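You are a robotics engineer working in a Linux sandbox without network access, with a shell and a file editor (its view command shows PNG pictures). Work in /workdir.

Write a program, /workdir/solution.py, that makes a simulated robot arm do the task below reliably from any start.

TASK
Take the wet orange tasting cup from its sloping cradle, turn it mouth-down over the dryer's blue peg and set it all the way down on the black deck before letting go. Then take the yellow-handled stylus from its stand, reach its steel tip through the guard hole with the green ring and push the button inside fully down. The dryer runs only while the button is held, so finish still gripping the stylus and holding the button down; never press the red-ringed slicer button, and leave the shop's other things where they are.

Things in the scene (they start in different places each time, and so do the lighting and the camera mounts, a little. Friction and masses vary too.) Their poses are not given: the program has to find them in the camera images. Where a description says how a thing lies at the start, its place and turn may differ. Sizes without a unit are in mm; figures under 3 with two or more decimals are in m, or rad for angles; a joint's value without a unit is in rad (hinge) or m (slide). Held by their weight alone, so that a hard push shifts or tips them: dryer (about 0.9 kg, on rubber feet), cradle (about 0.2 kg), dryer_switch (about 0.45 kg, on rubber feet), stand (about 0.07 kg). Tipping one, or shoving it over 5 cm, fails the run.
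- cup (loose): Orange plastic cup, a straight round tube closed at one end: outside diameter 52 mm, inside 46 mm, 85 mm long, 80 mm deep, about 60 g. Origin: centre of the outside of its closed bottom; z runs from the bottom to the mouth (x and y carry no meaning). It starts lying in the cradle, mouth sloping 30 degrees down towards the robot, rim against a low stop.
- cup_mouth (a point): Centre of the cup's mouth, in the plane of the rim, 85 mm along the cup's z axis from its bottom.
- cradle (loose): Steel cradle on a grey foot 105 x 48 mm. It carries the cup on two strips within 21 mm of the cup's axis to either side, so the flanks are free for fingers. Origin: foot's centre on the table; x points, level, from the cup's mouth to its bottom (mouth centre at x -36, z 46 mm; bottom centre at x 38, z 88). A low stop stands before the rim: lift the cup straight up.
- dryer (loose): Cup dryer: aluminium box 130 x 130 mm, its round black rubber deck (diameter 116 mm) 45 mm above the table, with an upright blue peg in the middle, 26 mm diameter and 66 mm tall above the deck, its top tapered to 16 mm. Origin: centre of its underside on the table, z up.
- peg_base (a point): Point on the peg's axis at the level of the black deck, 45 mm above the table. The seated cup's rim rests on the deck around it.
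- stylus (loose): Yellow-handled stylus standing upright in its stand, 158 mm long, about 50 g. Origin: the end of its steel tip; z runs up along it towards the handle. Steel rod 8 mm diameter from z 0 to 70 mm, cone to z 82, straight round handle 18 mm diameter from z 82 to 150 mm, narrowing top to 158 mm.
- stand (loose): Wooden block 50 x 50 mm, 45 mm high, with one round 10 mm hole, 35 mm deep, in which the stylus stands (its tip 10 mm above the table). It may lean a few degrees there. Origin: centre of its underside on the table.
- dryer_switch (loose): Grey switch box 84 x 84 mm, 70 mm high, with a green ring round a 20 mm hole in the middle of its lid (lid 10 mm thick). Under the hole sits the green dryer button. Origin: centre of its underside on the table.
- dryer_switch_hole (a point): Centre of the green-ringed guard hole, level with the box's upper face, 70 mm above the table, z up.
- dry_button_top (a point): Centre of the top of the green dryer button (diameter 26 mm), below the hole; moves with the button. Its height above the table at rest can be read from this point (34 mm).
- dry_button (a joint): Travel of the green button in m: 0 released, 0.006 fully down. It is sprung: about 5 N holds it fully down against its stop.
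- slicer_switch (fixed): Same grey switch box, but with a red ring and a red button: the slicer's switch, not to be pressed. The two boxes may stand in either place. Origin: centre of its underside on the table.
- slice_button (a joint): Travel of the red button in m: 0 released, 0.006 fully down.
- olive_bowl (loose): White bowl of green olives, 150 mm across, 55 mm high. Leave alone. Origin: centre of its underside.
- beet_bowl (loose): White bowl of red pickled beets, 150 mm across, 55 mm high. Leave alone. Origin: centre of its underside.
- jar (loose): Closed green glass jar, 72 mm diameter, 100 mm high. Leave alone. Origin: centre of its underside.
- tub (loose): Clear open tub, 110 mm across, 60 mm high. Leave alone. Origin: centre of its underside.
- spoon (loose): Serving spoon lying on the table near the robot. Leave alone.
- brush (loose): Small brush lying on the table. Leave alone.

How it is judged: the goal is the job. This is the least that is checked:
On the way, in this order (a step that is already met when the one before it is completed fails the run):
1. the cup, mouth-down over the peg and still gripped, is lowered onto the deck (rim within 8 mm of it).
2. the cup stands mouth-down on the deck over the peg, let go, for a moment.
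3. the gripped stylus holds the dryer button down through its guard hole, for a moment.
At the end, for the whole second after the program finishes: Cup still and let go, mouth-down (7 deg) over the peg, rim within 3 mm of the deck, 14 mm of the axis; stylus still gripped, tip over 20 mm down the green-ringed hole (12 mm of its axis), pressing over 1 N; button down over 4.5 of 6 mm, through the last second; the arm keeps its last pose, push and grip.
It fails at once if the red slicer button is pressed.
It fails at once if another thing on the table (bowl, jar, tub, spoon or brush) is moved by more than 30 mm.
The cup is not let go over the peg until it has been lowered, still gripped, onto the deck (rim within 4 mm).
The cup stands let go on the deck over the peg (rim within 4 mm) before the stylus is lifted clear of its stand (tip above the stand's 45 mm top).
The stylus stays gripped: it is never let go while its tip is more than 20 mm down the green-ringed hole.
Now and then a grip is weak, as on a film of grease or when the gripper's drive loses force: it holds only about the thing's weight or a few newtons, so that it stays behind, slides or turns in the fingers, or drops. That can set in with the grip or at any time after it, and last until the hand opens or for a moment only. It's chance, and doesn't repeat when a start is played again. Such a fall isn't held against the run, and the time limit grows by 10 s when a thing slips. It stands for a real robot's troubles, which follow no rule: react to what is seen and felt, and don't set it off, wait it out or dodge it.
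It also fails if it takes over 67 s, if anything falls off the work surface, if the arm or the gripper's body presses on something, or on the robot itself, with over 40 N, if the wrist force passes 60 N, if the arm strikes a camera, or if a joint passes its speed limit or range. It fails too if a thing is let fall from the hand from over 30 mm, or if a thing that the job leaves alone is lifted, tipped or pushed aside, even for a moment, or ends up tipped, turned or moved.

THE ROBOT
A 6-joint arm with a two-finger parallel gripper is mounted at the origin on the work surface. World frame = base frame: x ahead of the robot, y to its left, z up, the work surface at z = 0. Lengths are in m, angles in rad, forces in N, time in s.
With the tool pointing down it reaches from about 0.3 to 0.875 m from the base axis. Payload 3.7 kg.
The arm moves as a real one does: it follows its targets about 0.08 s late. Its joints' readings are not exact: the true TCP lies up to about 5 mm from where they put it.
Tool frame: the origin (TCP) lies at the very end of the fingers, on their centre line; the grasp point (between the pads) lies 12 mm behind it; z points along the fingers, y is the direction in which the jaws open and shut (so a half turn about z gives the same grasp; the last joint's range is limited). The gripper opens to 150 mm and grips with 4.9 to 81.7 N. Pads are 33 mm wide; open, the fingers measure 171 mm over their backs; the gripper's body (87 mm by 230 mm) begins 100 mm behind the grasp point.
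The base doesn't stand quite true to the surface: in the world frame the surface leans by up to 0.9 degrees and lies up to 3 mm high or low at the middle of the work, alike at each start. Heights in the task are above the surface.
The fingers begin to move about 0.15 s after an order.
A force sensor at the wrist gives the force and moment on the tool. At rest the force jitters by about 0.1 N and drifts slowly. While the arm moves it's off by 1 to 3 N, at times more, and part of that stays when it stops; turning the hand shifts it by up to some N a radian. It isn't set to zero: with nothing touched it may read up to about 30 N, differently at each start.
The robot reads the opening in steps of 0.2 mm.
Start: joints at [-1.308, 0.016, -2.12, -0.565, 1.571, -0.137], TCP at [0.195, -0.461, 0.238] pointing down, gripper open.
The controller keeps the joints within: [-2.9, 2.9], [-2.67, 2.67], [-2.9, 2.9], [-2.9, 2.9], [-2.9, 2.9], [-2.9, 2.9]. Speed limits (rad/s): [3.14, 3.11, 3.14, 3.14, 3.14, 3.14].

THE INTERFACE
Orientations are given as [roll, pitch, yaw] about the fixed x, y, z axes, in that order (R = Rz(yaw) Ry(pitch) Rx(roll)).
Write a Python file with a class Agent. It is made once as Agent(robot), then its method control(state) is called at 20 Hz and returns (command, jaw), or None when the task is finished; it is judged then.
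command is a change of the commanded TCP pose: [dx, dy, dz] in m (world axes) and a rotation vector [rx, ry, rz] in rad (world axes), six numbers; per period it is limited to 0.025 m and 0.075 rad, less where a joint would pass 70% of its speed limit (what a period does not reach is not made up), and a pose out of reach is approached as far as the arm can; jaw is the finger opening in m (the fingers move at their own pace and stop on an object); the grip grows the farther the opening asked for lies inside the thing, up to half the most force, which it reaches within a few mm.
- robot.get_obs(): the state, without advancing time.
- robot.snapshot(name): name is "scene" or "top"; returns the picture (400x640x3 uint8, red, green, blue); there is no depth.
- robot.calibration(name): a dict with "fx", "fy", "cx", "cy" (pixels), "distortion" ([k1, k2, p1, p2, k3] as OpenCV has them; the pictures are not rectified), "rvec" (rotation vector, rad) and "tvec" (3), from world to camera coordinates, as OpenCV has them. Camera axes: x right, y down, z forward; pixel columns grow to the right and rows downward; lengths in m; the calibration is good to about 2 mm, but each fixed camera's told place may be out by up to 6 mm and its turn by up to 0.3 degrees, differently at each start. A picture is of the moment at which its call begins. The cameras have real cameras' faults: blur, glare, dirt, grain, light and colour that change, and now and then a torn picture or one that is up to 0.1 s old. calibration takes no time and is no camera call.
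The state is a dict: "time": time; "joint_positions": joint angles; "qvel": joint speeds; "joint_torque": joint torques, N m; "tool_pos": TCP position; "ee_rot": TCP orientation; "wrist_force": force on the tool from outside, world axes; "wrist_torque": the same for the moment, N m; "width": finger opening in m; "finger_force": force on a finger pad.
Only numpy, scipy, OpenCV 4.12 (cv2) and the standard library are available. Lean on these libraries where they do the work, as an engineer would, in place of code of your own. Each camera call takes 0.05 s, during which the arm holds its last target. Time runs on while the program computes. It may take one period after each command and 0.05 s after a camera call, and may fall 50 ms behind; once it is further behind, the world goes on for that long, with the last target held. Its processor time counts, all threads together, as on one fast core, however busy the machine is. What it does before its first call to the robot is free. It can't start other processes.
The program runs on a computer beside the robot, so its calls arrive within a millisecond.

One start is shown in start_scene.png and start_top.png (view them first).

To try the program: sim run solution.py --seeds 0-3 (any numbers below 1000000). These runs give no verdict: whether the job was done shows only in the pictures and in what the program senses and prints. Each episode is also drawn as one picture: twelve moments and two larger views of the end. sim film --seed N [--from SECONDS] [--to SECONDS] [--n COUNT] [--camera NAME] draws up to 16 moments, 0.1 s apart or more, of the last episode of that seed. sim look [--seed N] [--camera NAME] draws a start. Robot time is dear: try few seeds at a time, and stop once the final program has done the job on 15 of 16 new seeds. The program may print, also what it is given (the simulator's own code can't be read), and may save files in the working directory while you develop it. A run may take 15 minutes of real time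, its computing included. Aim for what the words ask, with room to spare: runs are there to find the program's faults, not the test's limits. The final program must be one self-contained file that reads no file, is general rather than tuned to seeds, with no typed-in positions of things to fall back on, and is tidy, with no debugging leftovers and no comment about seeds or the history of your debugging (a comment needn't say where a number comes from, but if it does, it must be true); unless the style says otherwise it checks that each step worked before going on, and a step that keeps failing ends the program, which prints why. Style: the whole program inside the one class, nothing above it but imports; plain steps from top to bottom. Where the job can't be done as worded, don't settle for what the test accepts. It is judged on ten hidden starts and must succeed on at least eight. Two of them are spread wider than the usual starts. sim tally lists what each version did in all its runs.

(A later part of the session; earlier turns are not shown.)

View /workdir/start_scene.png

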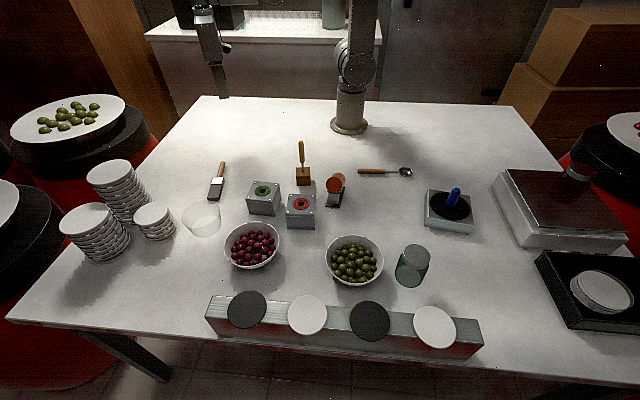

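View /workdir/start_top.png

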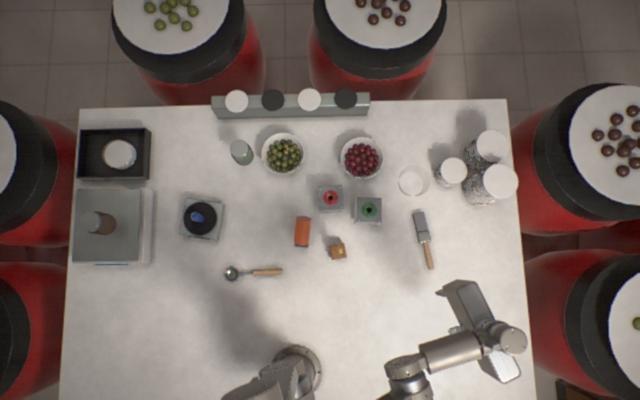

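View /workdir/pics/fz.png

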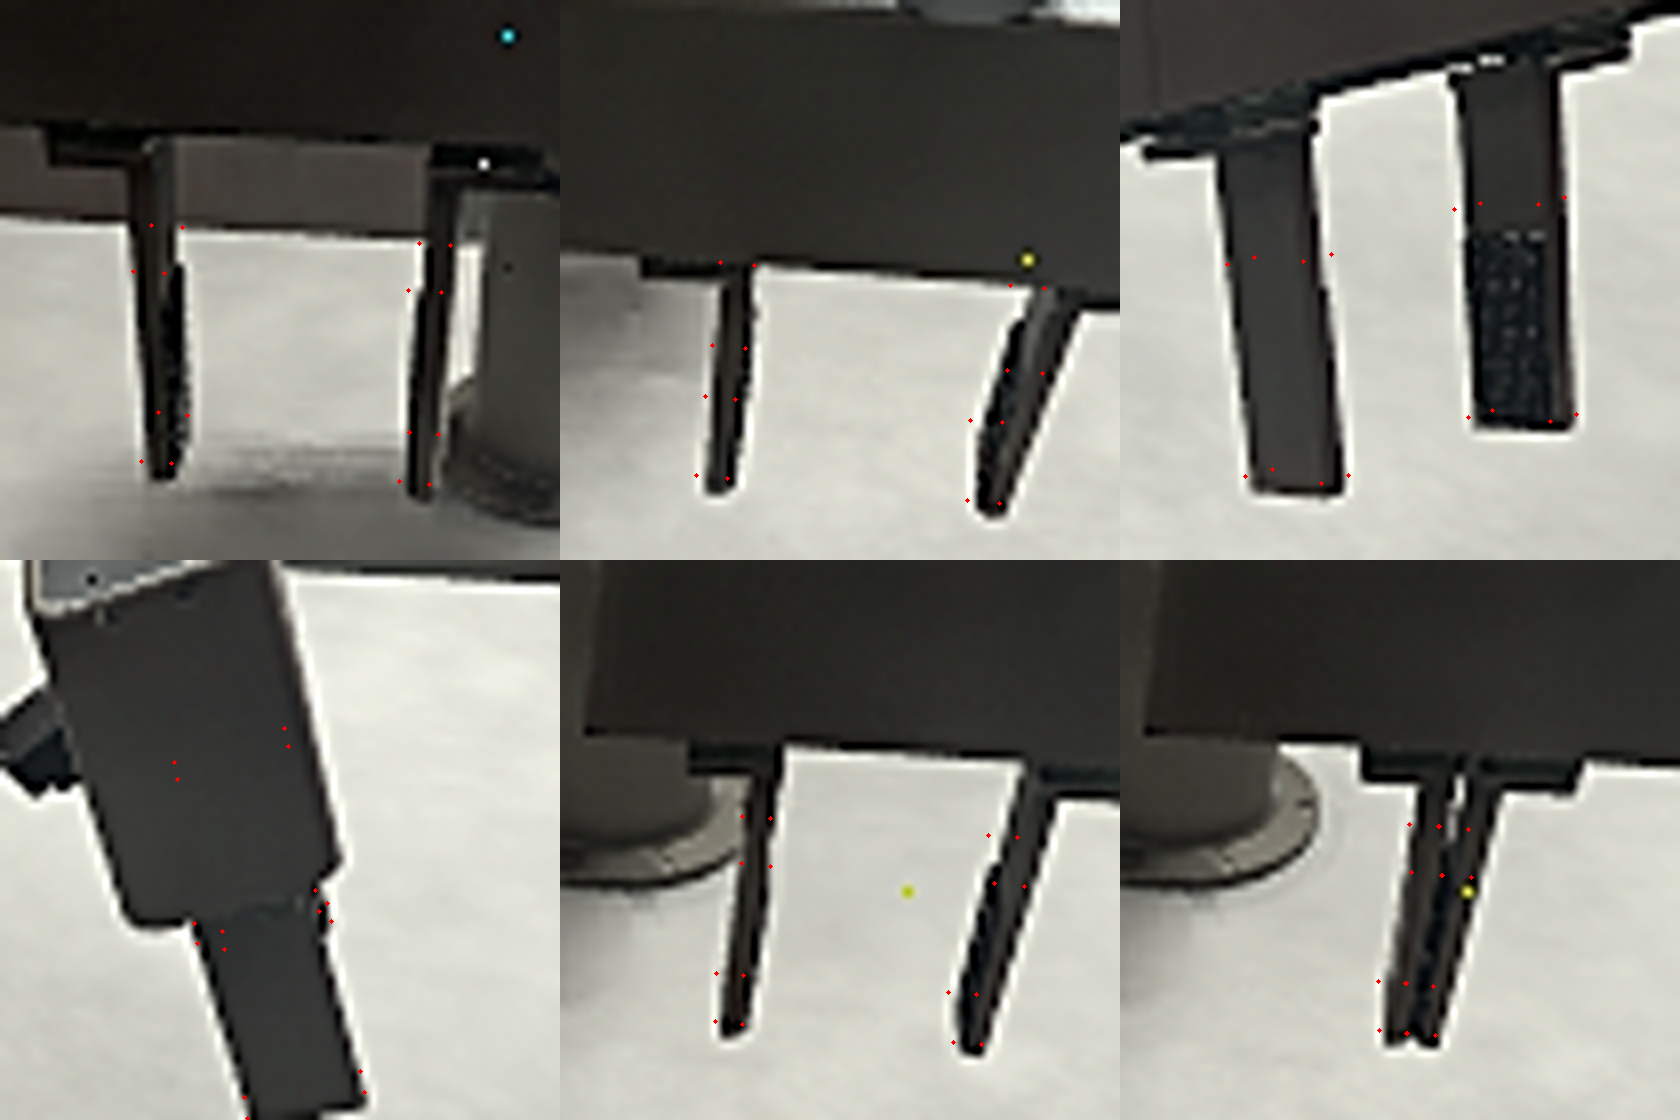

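```bash
cd /workdir; cat > dev/col.py <<'E'
import pickle,glob,cv2,numpy as np
fs=sorted(glob.glob('data/g*.pkl'))
def proj(c,P):
    K=np.array([[c['fx'],0,c['cx']],[0,c['fy'],c['cy']],[0,0,1]])
    return cv2.projectPoints(np.array(P,float).reshape(-1,3),c['rvec'],c['tvec'],K,c['distortion'])[0][:,0]
gx,gy=np.meshgrid(np.arange(.85,.2,-.003),np.arange(.55,-.55,-.003),indexing='ij')
HUE=dict(cup=(20,.067,.02),ring=(125,.07,.018),peg=(225,.09,.011),sty=(52,.135,.007),red=(0,.07,.018))
for f in fs:
    d=pickle.load(open(f,'rb'));C={}
    for n in('scene','top'):
        im=np.median(d['img'][n][:3],axis=0).astype(np.float32)
        uv=proj(d['cal'][n],np.c_[gx.ravel(),gy.ravel(),0*gx.ravel()][::50]).astype(int)
        w=np.median(im[uv[:,1].clip(0,399),uv[:,0].clip(0,639)],axis=0);im=im/w
        r,g,b=im.transpose(2,0,1);C[n]=(r-(g+b)/2)+1j*(g-b)*.866
    s=''
    for k,(h,z,rad) in HUE.items():
        M=[];U=[]
        for n in C:
            c=C[n]*np.exp(-1j*np.radians(h));m=np.maximum(c.real-1.5*np.abs(c.imag),0).astype(np.float32)
            uv=proj(d['cal'][n],np.c_[gx.ravel(),gy.ravel(),0*gx.ravel()+z]).reshape(*gx.shape,2).astype(np.float32)
            w=cv2.remap(m,uv,None,1);U.append(uv)
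            M.append(np.maximum(cv2.GaussianBlur(w,(0,0),rad/.003*.7)-cv2.GaussianBlur(w,(0,0),rad/.003*2),0))
        S=np.sqrt(M[0]*M[1]);i=np.unravel_index(S.argmax(),S.shape);S2=S.copy();S2[np.hypot(gx-gx[i],gy-gy[i])<.06]=0
        s+=' %s %.3f %.3f %.2f/%.2f'%(k,gx[i],gy[i],S.max(),S2.max()/S.max())
        for n,uv in zip(C,U):
            u,v=np.round(uv[i]).astype(int);r=5 if k in('ring','red') else 1;c=C[n][v-r:v+r+1,u-r:u+r+1].mean();s+=' %4d'%np.degrees(np.angle(c))
        s+=' |'
    print(f[6:9],s)
E
python3 dev/col.py
```

```text
000  cup 0.472 -0.035 0.37/0.24   20   19 | ring 0.613 -0.122 0.10/0.03  129  117 | peg 0.586 0.250 0.05/0.40 -114 -118 | sty 0.505 -0.155 0.17/0.18   44   39 | red 0.580 -0.293 0.19/0.73   -1   -5 |
001  cup 0.544 0.055 0.24/0.31   14   22 | ring 0.517 -0.110 0.06/0.13  141  107 | peg 0.517 0.328 0.15/0.12 -133 -130 | sty 0.403 -0.221 0.13/0.30   52   52 | red 0.565 -0.263 0.17/0.71   -2   -2 |
002  cup 0.562 0.031 0.32/0.37   23   21 | ring 0.613 -0.293 0.07/0.06  115  130 | peg 0.565 0.247 0.03/0.62 -104 -136 | sty 0.400 -0.140 0.20/0.26   47   45 | red 0.517 -0.188 0.16/0.74    3   -1 |
003  cup 0.577 0.043 0.15/0.75   20   12 | ring 0.532 -0.263 0.05/0.13  136  149 | peg 0.520 0.277 0.07/0.36 -132 -129 | sty 0.442 -0.119 0.20/0.07   50   53 | red 0.574 -0.095 0.13/0.74    0   -5 |
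004  cup 0.511 -0.002 0.19/0.45   15   20 | ring 0.523 -0.308 0.07/0.10  131  130 | peg 0.550 0.244 0.13/0.10 -139 -130 | sty 0.442 -0.191 0.14/0.10   43   48 | red 0.565 -0.146 0.15/0.77    0   -1 |
005  cup 0.601 -0.005 0.23/0.33   14   17 | ring 0.604 -0.149 0.07/0.26  127  129 | peg 0.643 0.226 0.13/0.18 -127 -132 | sty 0.499 -0.089 0.12/0.13   32   47 | red 0.559 -0.284 0.15/0.90    2    0 |
006  cup 0.571 0.034 0.33/0.45   19   22 | ring 0.571 -0.179 0.10/0.06  132  132 | peg 0.592 0.259 0.21/0.08 -132 -132 | sty 0.439 -0.131 0.23/0.05   51   49 | red 0.571 -0.308 0.23/0.60    0    0 |
007  cup 0.499 0.010 0.22/0.42   12   17 | ring 0.574 -0.320 0.08/0.08  132  132 | peg 0.601 0.274 0.10/0.17 -128 -129 | sty 0.418 -0.083 0.16/0.10   45   46 | red 0.577 -0.164 0.17/0.88    0   -3 |
008  cup 0.505 0.010 0.27/0.39   20   25 | ring 0.556 -0.278 0.09/0.01  133  127 | peg 0.595 0.253 0.12/0.31 -130 -133 | sty 0.466 -0.110 0.16/0.37   43   52 | red 0.550 -0.140 0.16/0.62   -1   -2 |
009  cup 0.571 -0.044 0.30/0.28   21   19 | ring 0.493 -0.170 0.07/0.10  128  129 | peg 0.490 0.289 0.19/0.13 -132 -130 | sty 0.388 -0.242 0.18/0.09   52   48 | red 0.502 -0.305 0.18/0.69   -2    1 |
010  cup 0.544 -0.002 0.27/0.38   15   19 | ring 0.541 -0.125 0.07/0.05  135  131 | peg 0.562 0.232 0.17/0.25 -132 -133 | sty 0.415 -0.140 0.19/0.16   52   59 | red 0.577 -0.245 0.17/0.85    0   -4 |
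011  cup 0.466 -0.002 0.18/0.26   16   22 | ring 0.547 -0.167 0.03/0.22  135  164 | peg 0.484 0.232 0.17/0.07 -130 -133 | sty 0.376 -0.218 0.10/0.23   57   53 | red 0.454 0.004 0.10/0.96   15   17 |
012  cup 0.583 -0.011 0.33/0.24   18   20 | ring 0.517 -0.299 0.08/0.13  138  130 | peg 0.490 0.292 0.24/0.06 -133 -133 | sty 0.415 -0.140 0.20/0.08   52   44 | red 0.562 -0.128 0.17/0.83   -5   -3 |
013  cup 0.550 0.034 0.34/0.30   21   19 | ring 0.556 -0.110 0.10/0.08  123  134 | peg 0.571 0.259 0.22/0.06 -131 -133 | sty 0.406 -0.188 0.21/0.24   48   45 | red 0.496 -0.335 0.21/0.71    3   -1 |
014  cup 0.451 0.025 0.31/0.35   20   18 | ring 0.598 -0.284 0.08/0.05  130  128 | peg 0.622 0.322 0.09/0.11 -127 -131 | sty 0.400 -0.143 0.18/0.25   45   46 | red 0.517 -0.131 0.19/0.73    0   -3 |
015  cup 0.598 0.037 0.34/0.26   18   18 | ring 0.589 -0.077 0.09/0.09  132  126 | peg 0.592 0.334 0.24/0.03 -134 -132 | sty 0.475 -0.128 0.22/0.08   54   52 | red 0.553 -0.302 0.19/0.91    0    1 |
016  cup 0.550 -0.047 0.27/0.29   15   17 | ring 0.541 -0.152 0.10/0.05  132  130 | peg 0.583 0.190 0.16/0.16 -133 -131 | sty 0.442 -0.101 0.16/0.13   45   47 | red 0.553 -0.344 0.17/0.93    1   -1 |
017  cup 0.553 -0.065 0.26/0.27   11   16 | ring 0.598 -0.362 0.04/0.14  161  128 | peg 0.583 0.208 0.21/0.08 -130 -133 | sty 0.373 -0.185 0.15/0.10   44   51 | red 0.559 -0.065 0.18/0.86   10   16 |
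018  cup 0.619 0.070 0.23/0.31   17   18 | ring 0.622 -0.101 0.06/0.09  154  133 | peg 0.574 0.298 0.18/0.20 -124 -136 | sty 0.460 -0.110 0.12/0.13   50   55 | red 0.607 -0.290 0.11/1.00  -12   -5 |
019  cup 0.475 -0.023 0.33/0.35   20   19 | ring 0.583 -0.176 0.08/0.23  131  135 | peg 0.574 0.256 0.18/0.05 -132 -132 | sty 0.424 -0.146 0.15/0.12   43   43 | red 0.565 -0.302 0.17/0.81    1   -1 |
020  cup 0.553 0.052 0.30/0.36   24   21 | ring 0.538 -0.146 0.04/0.07   97  142 | peg 0.523 0.235 0.12/0.16 -116 -133 | sty 0.436 -0.200 0.19/0.22   49   45 | red 0.529 -0.365 0.18/0.57    0   -4 |
021  cup 0.478 -0.020 0.34/0.23   17   19 | ring 0.577 -0.359 0.06/0.04   99  149 | peg 0.535 0.211 0.23/0.22 -128 -134 | sty 0.451 -0.185 0.18/0.22   46   44 | red 0.589 -0.152 0.17/0.96    1   -9 |
022  cup 0.493 0.001 0.27/0.41   15   20 | ring 0.598 -0.302 0.06/0.01  145  129 | peg 0.634 0.280 0.11/0.35 -138 -127 | sty 0.394 -0.206 0.17/0.04   43   41 | red 0.622 -0.116 0.16/0.88   -7   -3 |
023  cup 0.541 0.001 0.35/0.25   17   17 | ring 0.598 -0.311 0.05/0.18  137   84 | peg 0.619 0.271 0.24/0.11 -135 -129 | sty 0.478 -0.179 0.24/0.10   50   48 | red 0.589 -0.128 0.20/0.93    2   -3 |
024  cup 0.502 0.001 0.34/0.22   19   21 | ring 0.502 -0.269 0.10/0.02  137  135 | peg 0.508 0.292 0.17/0.42 -132 -133 | sty 0.478 -0.110 0.22/0.10   50   50 | red 0.634 -0.104 0.19/0.73   -2   -1 |
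025  cup 0.514 -0.044 0.34/0.23   17   16 | ring 0.601 -0.125 0.05/0.21  156  145 | peg 0.577 0.199 0.23/0.14 -133 -133 | sty 0.397 -0.164 0.20/0.15   47   46 | red 0.544 -0.344 0.19/0.98   -4   -1 |
026  cup 0.562 0.028 0.24/0.37   20   19 | ring 0.580 -0.182 0.07/0.06  134  139 | peg 0.535 0.181 0.14/0.12 -131 -134 | sty 0.481 -0.101 0.16/0.18   57   55 | red 0.619 -0.341 0.21/0.49    0    0 |
027  cup 0.652 0.016 0.30/0.32   20   17 | ring 0.601 -0.290 0.07/0.08  128  125 | peg 0.598 0.268 0.22/0.09 -131 -131 | sty 0.409 -0.212 0.20/0.16   57   47 | red 0.571 -0.128 0.22/0.63    0   -1 |
```

```bash
cd /workdir; cat > dev/vis.py <<'E'
import cv2
import numpy as np
from scipy.optimize import least_squares
from scipy.spatial.transform import Rotation


class Agent:
    CAMERAS = ("scene", "top")
    HUES = {"orange": 18, "yellow": 49, "green": 132, "blue": 228}
    SURFACE = (0.0, 0.0, 0.0)
    CUP = ([(0, 0.026), (0.085, 0.026)], "orange")
    PEG = ([(0, 0.013), (0.056, 0.013), (0.066, 0.008)], "blue")
    RING = ([(0, 0.024)], "green")
    HANDLE = ([(0.070, 0.004), (0.082, 0.009), (0.150, 0.009), (0.158, 0.005)], "yellow")
    ROD = ([(0, 0.004), (0.070, 0.004)], "dark")

    def __init__(self, robot):
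        self.robot = robot
        self.lens = {}
        for cam in self.CAMERAS:
            c = robot.calibration(cam)
            matrix = np.array([[c["fx"], 0, c["cx"]], [0, c["fy"], c["cy"]], [0, 0, 1]])
            self.lens[cam] = (np.array(c["rvec"]), np.array(c["tvec"]), matrix, np.array(c["distortion"]))
        self.shift = {cam: np.zeros(3) for cam in self.CAMERAS}

    def above(self, x, y, height):
        a, b, c = self.SURFACE
        return np.stack([x, y, a + b * x + c * y + height], axis=-1)

    def project(self, cam, points):
        pixels = cv2.projectPoints((points + self.shift[cam]).reshape(-1, 3), *self.lens[cam])[0]
        return pixels.reshape(*points.shape[:-1], 2)

    @staticmethod
    def sample(image, pixels):
        return cv2.remap(image, pixels.astype(np.float32), None, cv2.INTER_LINEAR)

    def look(self, *cameras):
        view = {}
        for cam in cameras:
            a, b, c = (self.robot.snapshot(cam) for _ in range(3))
            image = np.maximum(np.minimum(a, b), np.minimum(np.maximum(a, b), c))
            table = cv2.medianBlur(cv2.resize(image, (80, 50), interpolation=cv2.INTER_AREA), 15)
            table = cv2.resize(np.maximum(table, 25).astype(np.float32), image.shape[1::-1])
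            r, g, b = cv2.split(image / table)
            u, v = r - (g + b) / 2, (g - b) * 0.866
            view[cam] = {"dark": 1 - np.minimum((r + g + b) / 3, 1)}
            for colour, hue in self.HUES.items():
                cos, sin = np.float32([np.cos(np.radians(hue)), np.sin(np.radians(hue))])
                view[cam][colour] = np.maximum(u * cos + v * sin - 1.2 * np.abs(v * cos - u * sin), 0)
        return view

    def spot(self, view, colour, height, radius):
        step = 0.004
        grid = self.above(*np.mgrid[0.2:0.85:step, -0.55:0.55:step], height)
        score = 1
        for cam in view:
            flat = self.sample(view[cam][colour], self.project(cam, grid))
            size = radius / step
            score = score * np.maximum(cv2.GaussianBlur(flat, (0, 0), 0.7 * size) - cv2.GaussianBlur(flat, (0, 0), 2 * size), 0)
        return grid.reshape(-1, 3)[score.argmax()]

    @staticmethod
    def turned(shape):
        profile, colour = shape
        angles = np.linspace(0, 2 * np.pi, 32, endpoint=False)
        return np.array([(r * np.cos(a), r * np.sin(a), z) for z, r in profile for a in angles]), colour

    def trace(self, cam, image, body, pose, reach):
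        origin, turn = pose
        pixels = self.project(cam, origin + turn.apply(body))
        hull = cv2.convexHull(pixels.astype(np.float32), returnPoints=False).ravel()
        hull = np.r_[hull, hull[0]]
        sides = np.diff(pixels[hull], axis=0)
        lengths = np.linalg.norm(sides, axis=1)
        ends = np.r_[0, lengths.cumsum()]
        along = np.arange(0, ends[-1], 1.0)
        side = np.searchsorted(ends, along, side="right") - 1
        points = np.stack([np.interp(along, ends, column) for column in body[hull].T], axis=1)
        normals = sides[side, ::-1] * [1, -1] / lengths[side, None]
        outline = self.project(cam, origin + turn.apply(points))
        offsets = np.arange(-reach - 0.75, reach + 0.8, 0.25)
        profile = self.sample(image, outline[:, None] + offsets[:, None] * normals[:, None])
        offsets, drop = offsets[3:-3], np.maximum(profile[:, :-6] - profile[:, 6:], 0)
        peak = offsets[(drop * np.exp(-0.5 * (offsets / reach) ** 2)).argmax(axis=1)]
        drop = drop * (np.abs(offsets - peak[:, None]) <= 1)
        offset = drop ** 2 @ offsets / ((drop ** 2).sum(axis=1) + 1e-9)
        strength = drop.max(axis=1)
        weight = np.minimum(strength / max(np.percentile(strength, 70), 0.03), 1)
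        return points, normals, outline + offset[:, None] * normals, weight

    def fit(self, view, parts, pose_of, guess, spread):
        guess, count = np.array(guess, float), len(guess)
        pairs = [(cam, body, colour) for cam in view for body, colour in parts]
        values = np.zeros(count + len(pairs))
        for reach in (4, 2, 2):
            pose = pose_of(guess + values[:count] * spread)
            edges = [(cam, *self.trace(cam, view[cam][colour], body, pose, reach)) for cam, body, colour in pairs]

            def misses(values):
                origin, turn = pose_of(guess + values[:count] * spread)
                return [((self.project(cam, origin + turn.apply(points)) - found) * normals).sum(axis=1) + 0.2 * swell
                        for (cam, points, normals, found, _), swell in zip(edges, values[count:])]

            weights = np.concatenate([edge[-1] for edge in edges])
            values = least_squares(lambda v: np.r_[2 * weights * np.concatenate(misses(v)), v], values,
                                   loss="soft_l1", ftol=1e-3).x
        match = np.mean((weights > 0.35) & (np.abs(np.concatenate(misses(values))) < 1))
        self.dbg=(edges,pose_of(guess + values[:count] * spread),values[count:]*.2)
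        return guess + values[:count] * spread, match

    def cradled(self, v):
        turn = Rotation.from_euler("yz", [-2 * np.pi / 3, v[2]])
        return self.above(v[0], v[1], 0.067) - turn.apply([0, 0, 0.0425]), turn
E
cat > dev/tv.py <<'E'
import sys;sys.path.insert(0,'dev')
import pickle,glob,time
from vis import *
np.set_printoptions(precision=1,suppress=True,linewidth=200,sign=' ',floatmode='fixed')
class Fake:
    def __init__(s,d): s.d=d;s.i=0
    def calibration(s,n): return s.d['cal'][n]
    def snapshot(s,n): s.i+=1; return s.d['img'][n][s.i%3]
rows=[];D=[]
for f in sorted(glob.glob('data/g*.pkl')):
    d=pickle.load(open(f,'rb'));a=Agent(Fake(d));t0=time.process_time();view=a.look('scene','top');t1=time.process_time()
    I=Rotation.identity();s='';tiles=[];dd=[]
    for name,shape,h,rad,pose,ex,sp in[('ring',a.RING,.07,.018,lambda v:(a.above(*v,.07),I),[],[]),('peg',a.PEG,.085,.011,lambda v:(a.above(*v,.045),I),[],[]),('cup',a.CUP,.07,.02,a.cradled,[0],[.5]),('sty',a.HANDLE,.135,.007,lambda v:(a.above(*v[:2],.125)-Rotation.from_euler('x',v[2]).apply([0,0,.115]),Rotation.from_euler('x',v[2])),[0],[.05])]:
        p=a.spot(view,shape[1],h,rad);res=[]
        for cam in view:
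            v,m=a.fit({cam:view[cam]},[a.turned(shape)],pose,[*p[:2],*ex],np.array([.02,.02,*sp]));res.append((v,m,a.dbg[2][0]))
            e=a.dbg[0][0];o,R=a.dbg[1];uv=a.project(cam,o+R.apply(e[1]));c=uv.mean(0).astype(int)-20
            im=cv2.resize(d['img'][cam][0][c[1]:c[1]+40,c[0]:c[0]+40],None,fx=5,fy=5,interpolation=cv2.INTER_CUBIC)
            for q in uv: cv2.circle(im,tuple(((q-c+.5)*5).astype(int)),1,(0,255,255),-1)
            tiles.append(im)
        df=(res[1][0]-res[0][0]);dd.append(df[:2]*1000)
        s+=f' {name} {df[:2]*1000} m {res[0][1]:.2f} {res[1][1]:.2f} sw {res[0][2]:5.2f} {res[1][2]:5.2f}'+(' yaw %5.1f %5.1f'%(np.degrees(res[0][0][2]),np.degrees(res[1][0][2])) if name=='cup' else '')
    print(f[6:9],s,'%.2f %.2f'%(t1-t0,time.process_time()-t1));rows.append(np.hstack(tiles));D.append(dd)
D=np.array(D);print(D.mean(0),D.std(0),(D-D[:,:3].mean(1,keepdims=True)).std(0))
cv2.imwrite('pics/fit.png',np.vstack([rows[i] for i in(0,2,3,11,17,18,20,22)])[...,::-1])
E
python3 dev/tv.py
```

View /workdir/pics/fit.png

```text
000  ring [-2.3 -4.3] m 1.00 1.00 sw  0.06  0.27 peg [ 3.4 -3.7] m 0.60 0.56 sw -0.61 -1.07 cup [-4.0 -4.2] m 1.00 1.00 sw -0.27 -0.45 yaw -15.8 -16.4 sty [-1.6 -6.1] m 1.00 1.00 sw -0.50 -0.43 0.05 0.36
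001  ring [-12.7   7.0] m 1.00 1.00 sw -0.06  0.42 peg [-7.2  7.7] m 1.00 0.81 sw -0.28 -0.81 cup [-13.6   6.3] m 1.00 1.00 sw -0.47 -0.54 yaw  -0.1  -1.1 sty [-17.0   3.9] m 1.00 1.00 sw -0.24 -0.15 0.02 0.32
002  ring [ 3.5 -3.5] m 1.00 1.00 sw  0.11  0.14 peg [12.1 -5.4] m 0.61 1.00 sw -0.58 -0.30 cup [ 4.4 -3.7] m 0.59 0.99 sw -0.11 -0.30 yaw -15.2 -21.0 sty [ 4.8 -1.3] m 1.00 1.00 sw -0.32 -0.44 0.02 0.32
003  ring [ 1.8  2.0] m 1.00 1.00 sw -0.05 -0.04 peg [11.3 -2.8] m 0.94 0.60 sw -0.19 -0.31 cup [ 1.5  1.5] m 0.95 0.87 sw -0.32 -0.63 yaw  12.1  11.9 sty [ 4.9  2.0] m 1.00 1.00 sw -0.20 -0.11 0.02 0.29
004  ring [-2.7  1.5] m 1.00 1.00 sw -0.04  0.05 peg [ 4.5  1.3] m 0.98 1.00 sw -0.14 -0.23 cup [-2.0  1.2] m 0.99 1.00 sw -0.29 -0.52 yaw -10.5  -9.4 sty [-5.9  1.7] m 1.00 1.00 sw -0.35 -0.55 0.02 0.28
005  ring [ 3.1  2.7] m 1.00 1.00 sw  0.04  0.01 peg [ 7.6 -2.0] m 0.79 1.00 sw -0.15 -0.22 cup [ 3.5 -0.6] m 0.96 1.00 sw -0.27 -0.58 yaw -14.1 -14.4 sty [ 4.6  1.8] m 1.00 1.00 sw -0.24 -0.45 0.02 0.32
006  ring [ 1.4 -3.7] m 1.00 1.00 sw  0.13  0.11 peg [ 5.0 -5.8] m 1.00 1.00 sw -0.34 -0.32 cup [  4.4 -13.4] m 0.63 1.00 sw -0.38 -0.49 yaw  -0.2  16.0 sty [ 3.6 -5.4] m 1.00 1.00 sw -0.26 -0.40 0.02 0.31
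007  ring [-4.7  3.7] m 1.00 1.00 sw  0.06  0.03 peg [ 4.8 -0.3] m 0.83 0.77 sw -0.20 -0.43 cup [-7.3 -4.0] m 0.46 0.95 sw -0.02 -0.69 yaw  -3.1 -22.2 sty [ 1.6  4.1] m 1.00 1.00 sw -0.26 -0.46 0.02 0.31
008  ring [ 3.9  1.6] m 1.00 1.00 sw -0.01  0.10 peg [ 12.9   0.8] m 0.80 0.91 sw -0.18 -0.47 cup [ 7.9  1.0] m 0.95 0.96 sw -0.34 -0.41 yaw  14.3  14.5 sty [ 7.1  3.0] m 1.00 1.00 sw -0.26 -0.22 0.02 0.29
009  ring [-10.2  -3.2] m 1.00 1.00 sw  0.06  0.15 peg [-6.5 -0.8] m 0.91 1.00 sw -0.21 -0.06 cup [-11.2  -2.4] m 1.00 1.00 sw -0.44 -0.40 yaw -13.0 -14.2 sty [-17.8  -6.6] m 1.00 1.00 sw -0.38 -0.02 0.02 0.32
010  ring [-5.9 -1.4] m 1.00 1.00 sw -0.03 -0.11 peg [-2.1 -2.7] m 1.00 1.00 sw -0.21 -0.24 cup [-8.0 -1.8] m 1.00 1.00 sw -0.34 -0.61 yaw  13.9  12.4 sty [-6.8 -3.2] m 1.00 1.00 sw -0.21  0.24 0.02 0.35
011  ring [-5.9  5.4] m 1.00 0.71 sw -0.14 -0.41 peg [-2.8  4.8] m 0.75 1.00 sw -0.21 -0.33 cup [-10.3  -1.9] m 0.49 1.00 sw  0.05 -0.44 yaw  -5.5 -23.4 sty [-9.4  3.8] m 1.00 1.00 sw -0.28  0.11 0.03 0.35
012  ring [-10.0   3.0] m 1.00 1.00 sw -0.10 -0.11 peg [-3.8  7.1] m 0.95 1.00 sw -0.29 -0.27 cup [-7.2  5.6] m 0.86 1.00 sw -0.43 -0.36 yaw -13.3 -16.5 sty [-10.7   1.8] m 1.00 1.00 sw -0.25 -0.28 0.02 0.37
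013  ring [-0.6  2.2] m 1.00 1.00 sw  0.11  0.15 peg [ 6.1  0.3] m 1.00 1.00 sw -0.36 -0.16 cup [ 0.7  0.4] m 0.99 1.00 sw -0.40 -0.47 yaw   6.7   5.6 sty [-1.2 -1.9] m 1.00 1.00 sw -0.41 -0.38 0.02 0.36
014  ring [ 6.2  3.7] m 1.00 1.00 sw  0.08  0.16 peg [ 12.3   5.6] m 0.79 0.92 sw -0.24 -0.59 cup [ 2.3 -4.7] m 0.47 0.95 sw -0.33 -0.53 yaw  -3.0 -25.4 sty [ 4.5  1.9] m 1.00 1.00 sw -0.27 -0.38 0.02 0.33
015  ring [-1.5 -1.7] m 1.00 1.00 sw  0.07  0.22 peg [ 3.3 -0.6] m 0.95 1.00 sw -0.35 -0.21 cup [-1.9 -1.7] m 0.95 1.00 sw -0.42 -0.49 yaw  -3.5  -5.1 sty [-2.5 -3.4] m 1.00 1.00 sw -0.36 -0.18 0.02 0.33
016  ring [-12.2   3.8] m 1.00 1.00 sw  0.05  0.09 peg [-9.1  2.3] m 1.00 1.00 sw -0.20 -0.28 cup [-13.5   4.1] m 1.00 0.98 sw -0.42 -0.60 yaw  -5.5  -7.0 sty [-11.5   3.1] m 1.00 1.00 sw -0.24 -0.21 0.02 0.34
017  ring [-17.7 -14.4] m 1.00 1.00 sw -0.17 -0.24 peg [-9.3 -8.0] m 0.88 1.00 sw -0.30 -0.10 cup [-14.8  -9.5] m 1.00 1.00 sw -0.53 -0.48 yaw   6.5   6.8 sty [-19.3 -14.4] m 1.00 1.00 sw -0.15 -0.28 0.02 0.33
018  ring [-6.8 -1.2] m 1.00 1.00 sw -0.08 -0.15 peg [-2.3 -0.1] m 0.86 1.00 sw -0.27 -0.05 cup [-6.5 -1.6] m 1.00 1.00 sw -0.48 -0.46 yaw   9.5   7.9 sty [-11.3  -1.8] m 1.00 1.00 sw -0.23  0.23 0.02 0.33
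019  ring [ 6.3  5.1] m 1.00 1.00 sw  0.04  0.03 peg [ 12.2   1.5] m 0.95 1.00 sw -0.28 -0.14 cup [ 6.7  4.1] m 0.93 1.00 sw -0.29 -0.43 yaw  -8.4  -9.8 sty [ 8.2  0.8] m 1.00 1.00 sw -0.18 -0.58 0.02 0.28
020  ring [ 0.8 -5.6] m 0.98 1.00 sw  0.04 -0.13 peg [ 5.9 -7.1] m 0.92 1.00 sw -1.06 -0.20 cup [ 1.6 -4.7] m 0.88 1.00 sw -0.28 -0.42 yaw  11.8  12.6 sty [-1.5 -7.6] m 1.00 1.00 sw -0.35 -0.51 0.02 0.24
021  ring [-1.5 -5.7] m 1.00 1.00 sw -0.14 -0.21 peg [-1.2 -4.0] m 0.67 1.00 sw -0.11 -0.23 cup [-4.1 -5.1] m 1.00 1.00 sw -0.39 -0.38 yaw  17.7  17.3 sty [-3.6 -8.6] m 1.00 1.00 sw -0.32 -0.50 0.02 0.31
022  ring [ 4.6  6.1] m 1.00 1.00 sw -0.08 -0.13 peg [ 16.6   6.9] m 0.95 1.00 sw -0.25 -0.39 cup [ 7.8  6.7] m 1.00 1.00 sw -0.30 -0.35 yaw -23.1 -22.9 sty [ 3.4  4.3] m 1.00 1.00 sw -0.30 -0.22 0.02 0.32
023  ring [-0.5 -6.2] m 1.00 0.96 sw  0.07  0.46 peg [10.5 -4.4] m 1.00 1.00 sw -0.36 -0.72 cup [ 2.5  2.1] m 0.68 1.00 sw -0.35 -0.49 yaw  -5.4 -16.2 sty [ 1.4 -5.4] m 1.00 1.00 sw -0.35 -0.56 0.02 0.30
024  ring [-11.3   2.3] m 1.00 1.00 sw  0.02  0.07 peg [-5.6  4.8] m 0.89 1.00 sw -0.20 -0.19 cup [-9.4  4.0] m 1.00 1.00 sw -0.39 -0.41 yaw -18.2 -19.0 sty [-8.6  2.5] m 1.00 1.00 sw -0.30 -0.35 0.02 0.32
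025  ring [-6.1  2.3] m 1.00 1.00 sw -0.07 -0.22 peg [-5.5 -0.7] m 1.00 1.00 sw -0.45 -0.29 cup [-7.5  0.8] m 0.97 1.00 sw -0.43 -0.38 yaw   8.8   8.4 sty [-6.5 -1.3] m 1.00 1.00 sw -0.53 -0.55 0.02 0.26
026  ring [-13.3  -1.3] m 1.00 1.00 sw -0.02  0.07 peg [-8.2  0.7] m 0.70 1.00 sw -0.24 -0.52 cup [-11.6  -1.1] m 1.00 1.00 sw -0.42 -0.56 yaw -13.6 -14.5 sty [-13.9   0.5] m 1.00 1.00 sw -0.31  0.04 0.02 0.28
027  ring [-4.1 -9.3] m 1.00 1.00 sw -0.03  0.03 peg [ 3.7 -5.2] m 1.00 1.00 sw -0.44 -0.15 cup [-0.4 -6.7] m 0.97 1.00 sw -0.28 -0.42 yaw -11.5 -10.5 sty [ -5.1 -11.1] m 1.00 1.00 sw -0.21 -0.23 0.02 0.29
[[-3.5 -0.3]
 [ 2.5 -0.4]
 [-3.2 -1.0]
 [-3.9 -1.5]] [[ 6.4  4.9]
 [ 7.6  4.3]
 [ 6.8  4.6]
 [ 7.7  4.9]] [[ 1.5  1.9]
 [ 1.6  1.6]
 [ 1.3  2.2]
 [ 2.7  2.3]]
```

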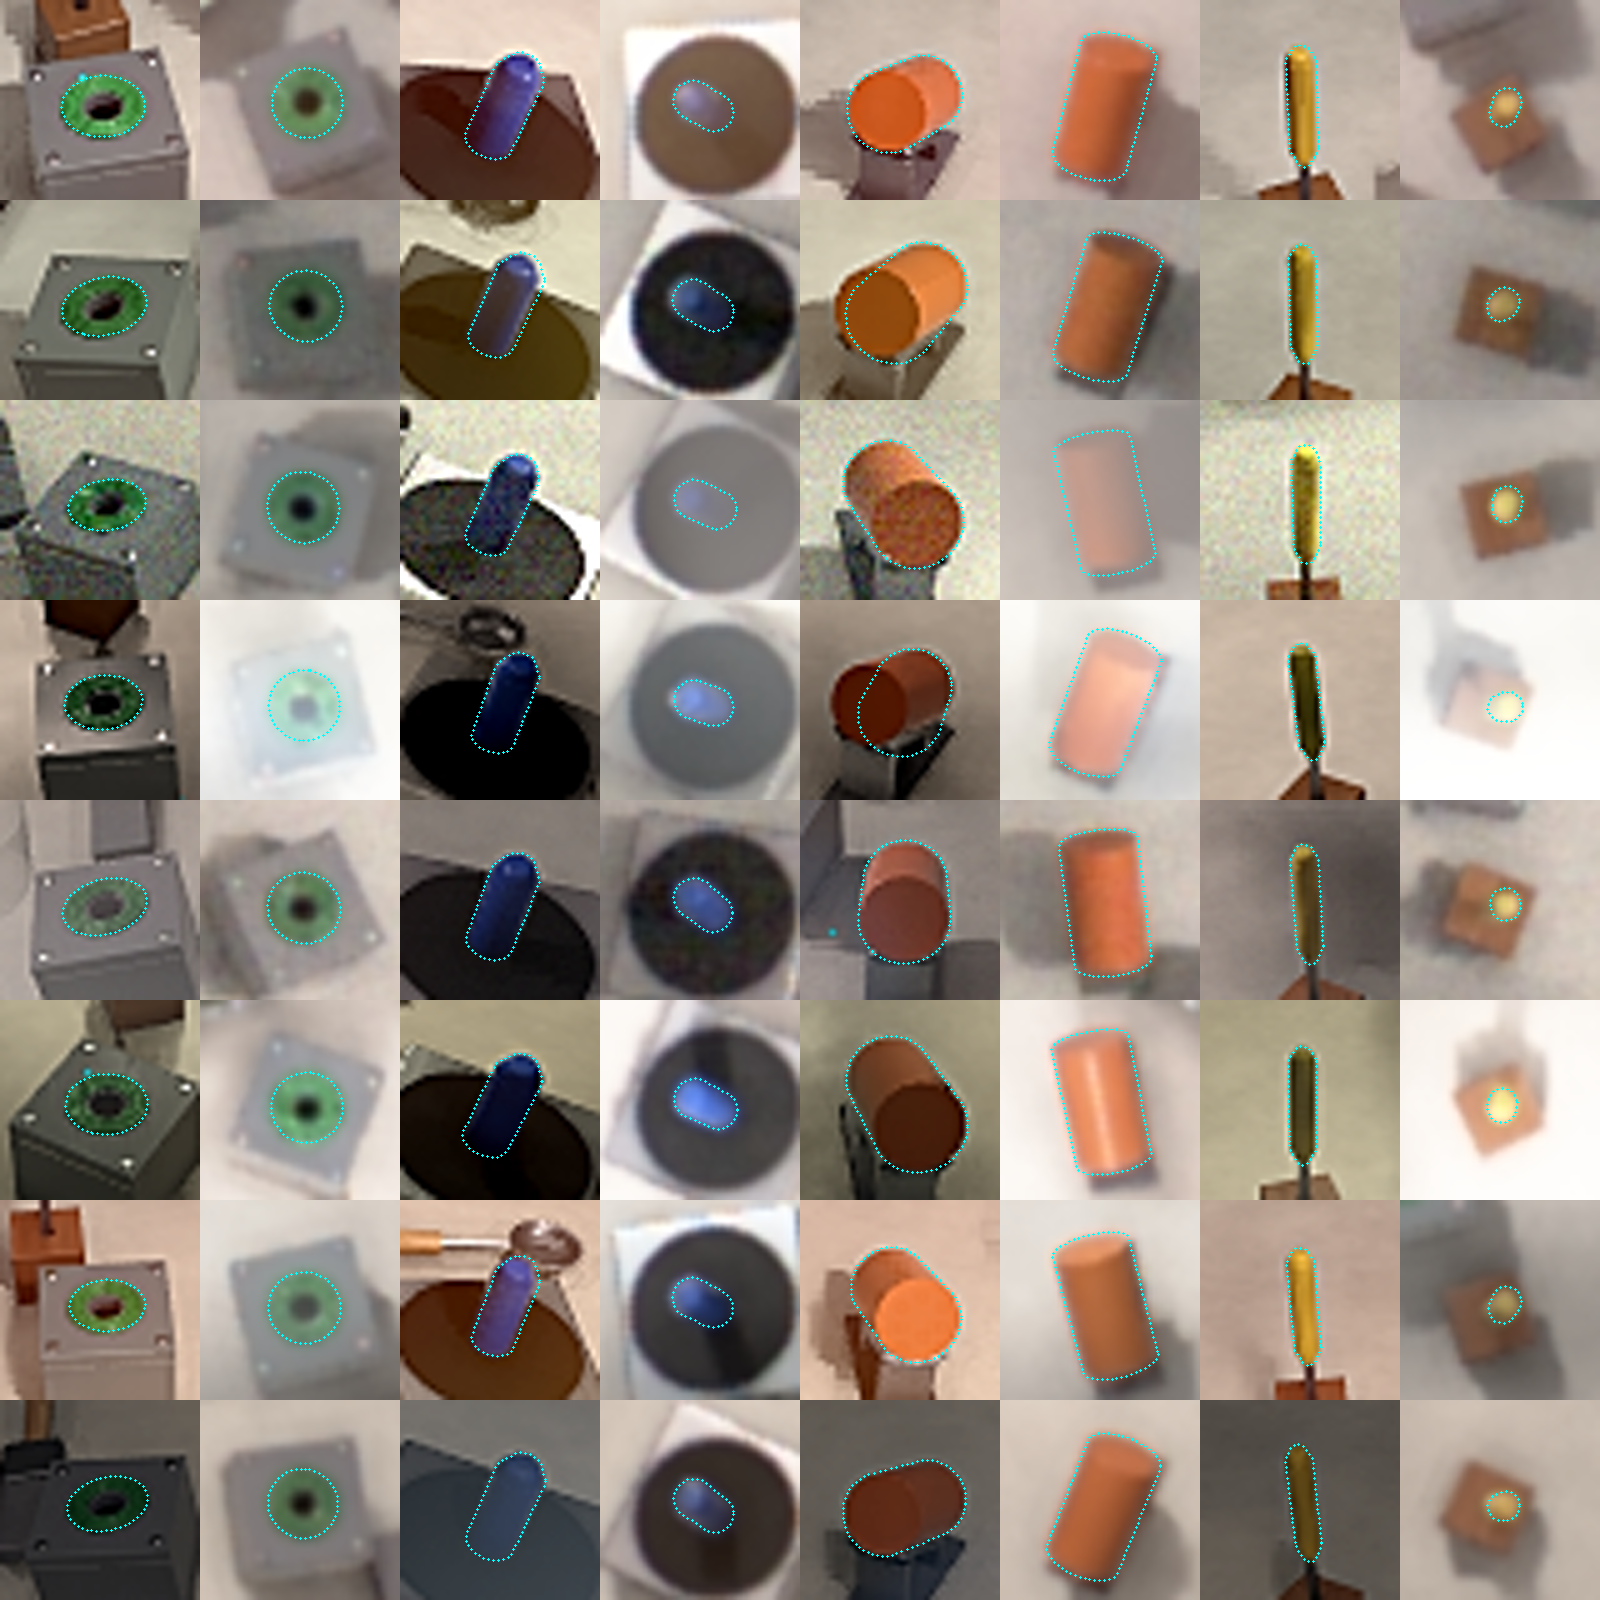

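```bash
cd /workdir; cat dev/vis.py > dev/touch.py; cat >> dev/touch.py <<'E'
import pickle,os
Base=Agent
Rot=Rotation
class Agent(Base):
    def __init__(s, robot):
        Base.__init__(s,robot)
        s.r=robot; s.log=[]; s.pics=[]; st=robot.get_obs()
        s.p=st['tool_pos'].copy(); s.R=Rot.from_euler('xyz',st['ee_rot']); s.jaw=.07
        s.g=s.run()
    def move(s,p,R,T):
        p0,R0=s.p.copy(),s.R; w=(R*R0.inv()).as_rotvec(); n=int(T*20)
        for i in range(1,n+1):
            u=i/n; u=u*u*(3-2*u)
            pn=p0+(np.array(p)-p0)*u; Rn=Rot.from_rotvec(w*u)*R0
            c=np.r_[pn-s.p,(Rn*s.R.inv()).as_rotvec()]; s.p,s.R=pn,Rn
            yield c
    def wait(s,T):
        for i in range(int(T*20)): yield np.zeros(6)
    def pic(s):
        s.pics.append((s.st,[s.r.snapshot('scene') for _ in range(3)]))
    def run(s):
        def O(yaw,tilt=0): return Rot.from_euler('z',yaw)*Rot.from_euler('y',-tilt)*Rot.from_euler('x',np.pi)
        view=s.look('scene','top')
        cup=s.spot(view,'orange',.07,.02);peg=s.spot(view,'blue',.085,.011);sty=s.spot(view,'yellow',.135,.007)
        pts=[(sty[0]-.04,sty[1]+.14 if 0 else -.03),((cup[0]+peg[0])/2,cup[1]+.10),(.28,-.33),(.27,.38)]
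        pts=[(.28,-.33),(.31,-.04),((cup[0]+peg[0])/2,cup[1]+.10),(.27,.38)]
        for k,(x,y) in enumerate(pts):
            s.jaw=.07
            yield from s.move((x,y,.2),O(0 if k!=2 else .5),1.8); yield from s.wait(.4); s.pic()
            s.jaw=0
            yield from s.move((x,y,.016),s.R,1.2); yield from s.wait(.3)
            f0=s.st['wrist_force'][2];tr=[]
            while s.st['wrist_force'][2]-f0<4 and s.p[2]>-.02:
                s.p[2]-=.0004; yield np.array([0,0,-.0004,0,0,0]); tr.append((s.p[2]*1000,s.st['tool_pos'][2]*1000,s.st['wrist_force'][2]-f0))
            for i in range(5):
                yield np.zeros(6); tr.append((s.p[2]*1000,s.st['tool_pos'][2]*1000,s.st['wrist_force'][2]-f0))
            print('touch',s.st['tool_pos'].round(4)); 
            if k==2: print(np.round(tr[-14:],2).tolist())
            yield from s.move((x,y,.2),s.R,1.)
        pickle.dump(dict(pics=s.pics,cal={n:s.r.calibration(n) for n in('scene','top')}),open('/workdir/dev/touch_%d.pkl'%int(cup[0]*1000),'wb'))
    def control(s,st):
        s.st=st
        c=next(s.g,None)
        return None if c is None else (c,s.jaw)
E
sim run dev/touch.py --seeds 1-3
```

```text
seed 1: ran (30.55 s)
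  peaks (forces smoothed over 0.04 s; joint_speed as a share of its limit): {'wrist_N': 31.21, 'joint_speed': 0.7}
  printed:
    touch [ 0.2802 -0.3306 -0.0037]
    touch [ 3.352e-01 -4.390e-02 -2.000e-04]
    touch [0.5562 0.1499 0.0036]
    [[11.6, 6.7, 0.65], [11.2, 6.25, 0.48], [10.8, 5.82, 0.7], [10.4, 5.39, 0.66], [10.0, 4.98, 0.64], [9.6, 4.57, 0.2], [9.2, 4.16, 0.34], [8.8, 3.79, 3.39], [8.4, 3.64, 16.53], [8.4, 3.63, 17.62], [8.4, 3.64, 16.45], [8.4, 3.64, 15.77], [8.4, 3.65, 15.87], [8.4, 3.63, 16.02]]
    touch [0.2962 0.3759 0.0047]
seed 2: ran (30.55 s)
  peaks (forces smoothed over 0.04 s; joint_speed as a share of its limit): {'wrist_N': 31.06, 'joint_speed': 0.7}
  printed:
    touch [ 0.2802 -0.3306 -0.0037]
    touch [ 3.352e-01 -4.390e-02 -2.000e-04]
    touch [0.5902 0.1259 0.0036]
    [[11.6, 6.73, 0.65], [11.2, 6.27, 0.19], [10.8, 5.83, -0.02], [10.4, 5.41, 0.15], [10.0, 4.99, 0.23], [9.6, 4.57, 0.03], [9.2, 4.17, 0.23], [8.8, 3.78, 1.96], [8.4, 3.62, 14.37], [8.4, 3.6, 15.95], [8.4, 3.61, 14.24], [8.4, 3.62, 13.99], [8.4, 3.62, 14.04], [8.4, 3.62, 13.9]]
    touch [0.2962 0.3759 0.0047]
seed 3: ran (30.65 s)
  peaks (forces smoothed over 0.04 s; joint_speed as a share of its limit): {'wrist_N': 30.78, 'joint_speed': 0.7}
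  printed:
    touch [ 0.2802 -0.3306 -0.0037]
    touch [ 3.352e-01 -4.390e-02 -2.000e-04]
    touch [0.5582 0.0618 0.0026]
    [[10.8, 5.82, -0.0], [10.4, 5.4, 0.29], [10.0, 4.98, -0.18], [9.6, 4.57, 0.25], [9.2, 4.16, -0.28], [8.8, 3.75, -0.3], [8.4, 3.35, -0.02], [8.0, 2.94, -0.12], [7.6, 2.67, 9.54], [7.6, 2.62, 16.23], [7.6, 2.63, 13.21], [7.6, 2.64, 13.17], [7.6, 2.63, 12.91], [7.6, 2.64, 13.16]]
    touch [0.2962 0.3759 0.0047]
seed 1 drawn, picture: /workdir/pics/film_33_1.png
seed 2 drawn, picture: /workdir/pics/film_33_2.png
seed 3 drawn, picture: /workdir/pics/film_33_3.png
3 run
```

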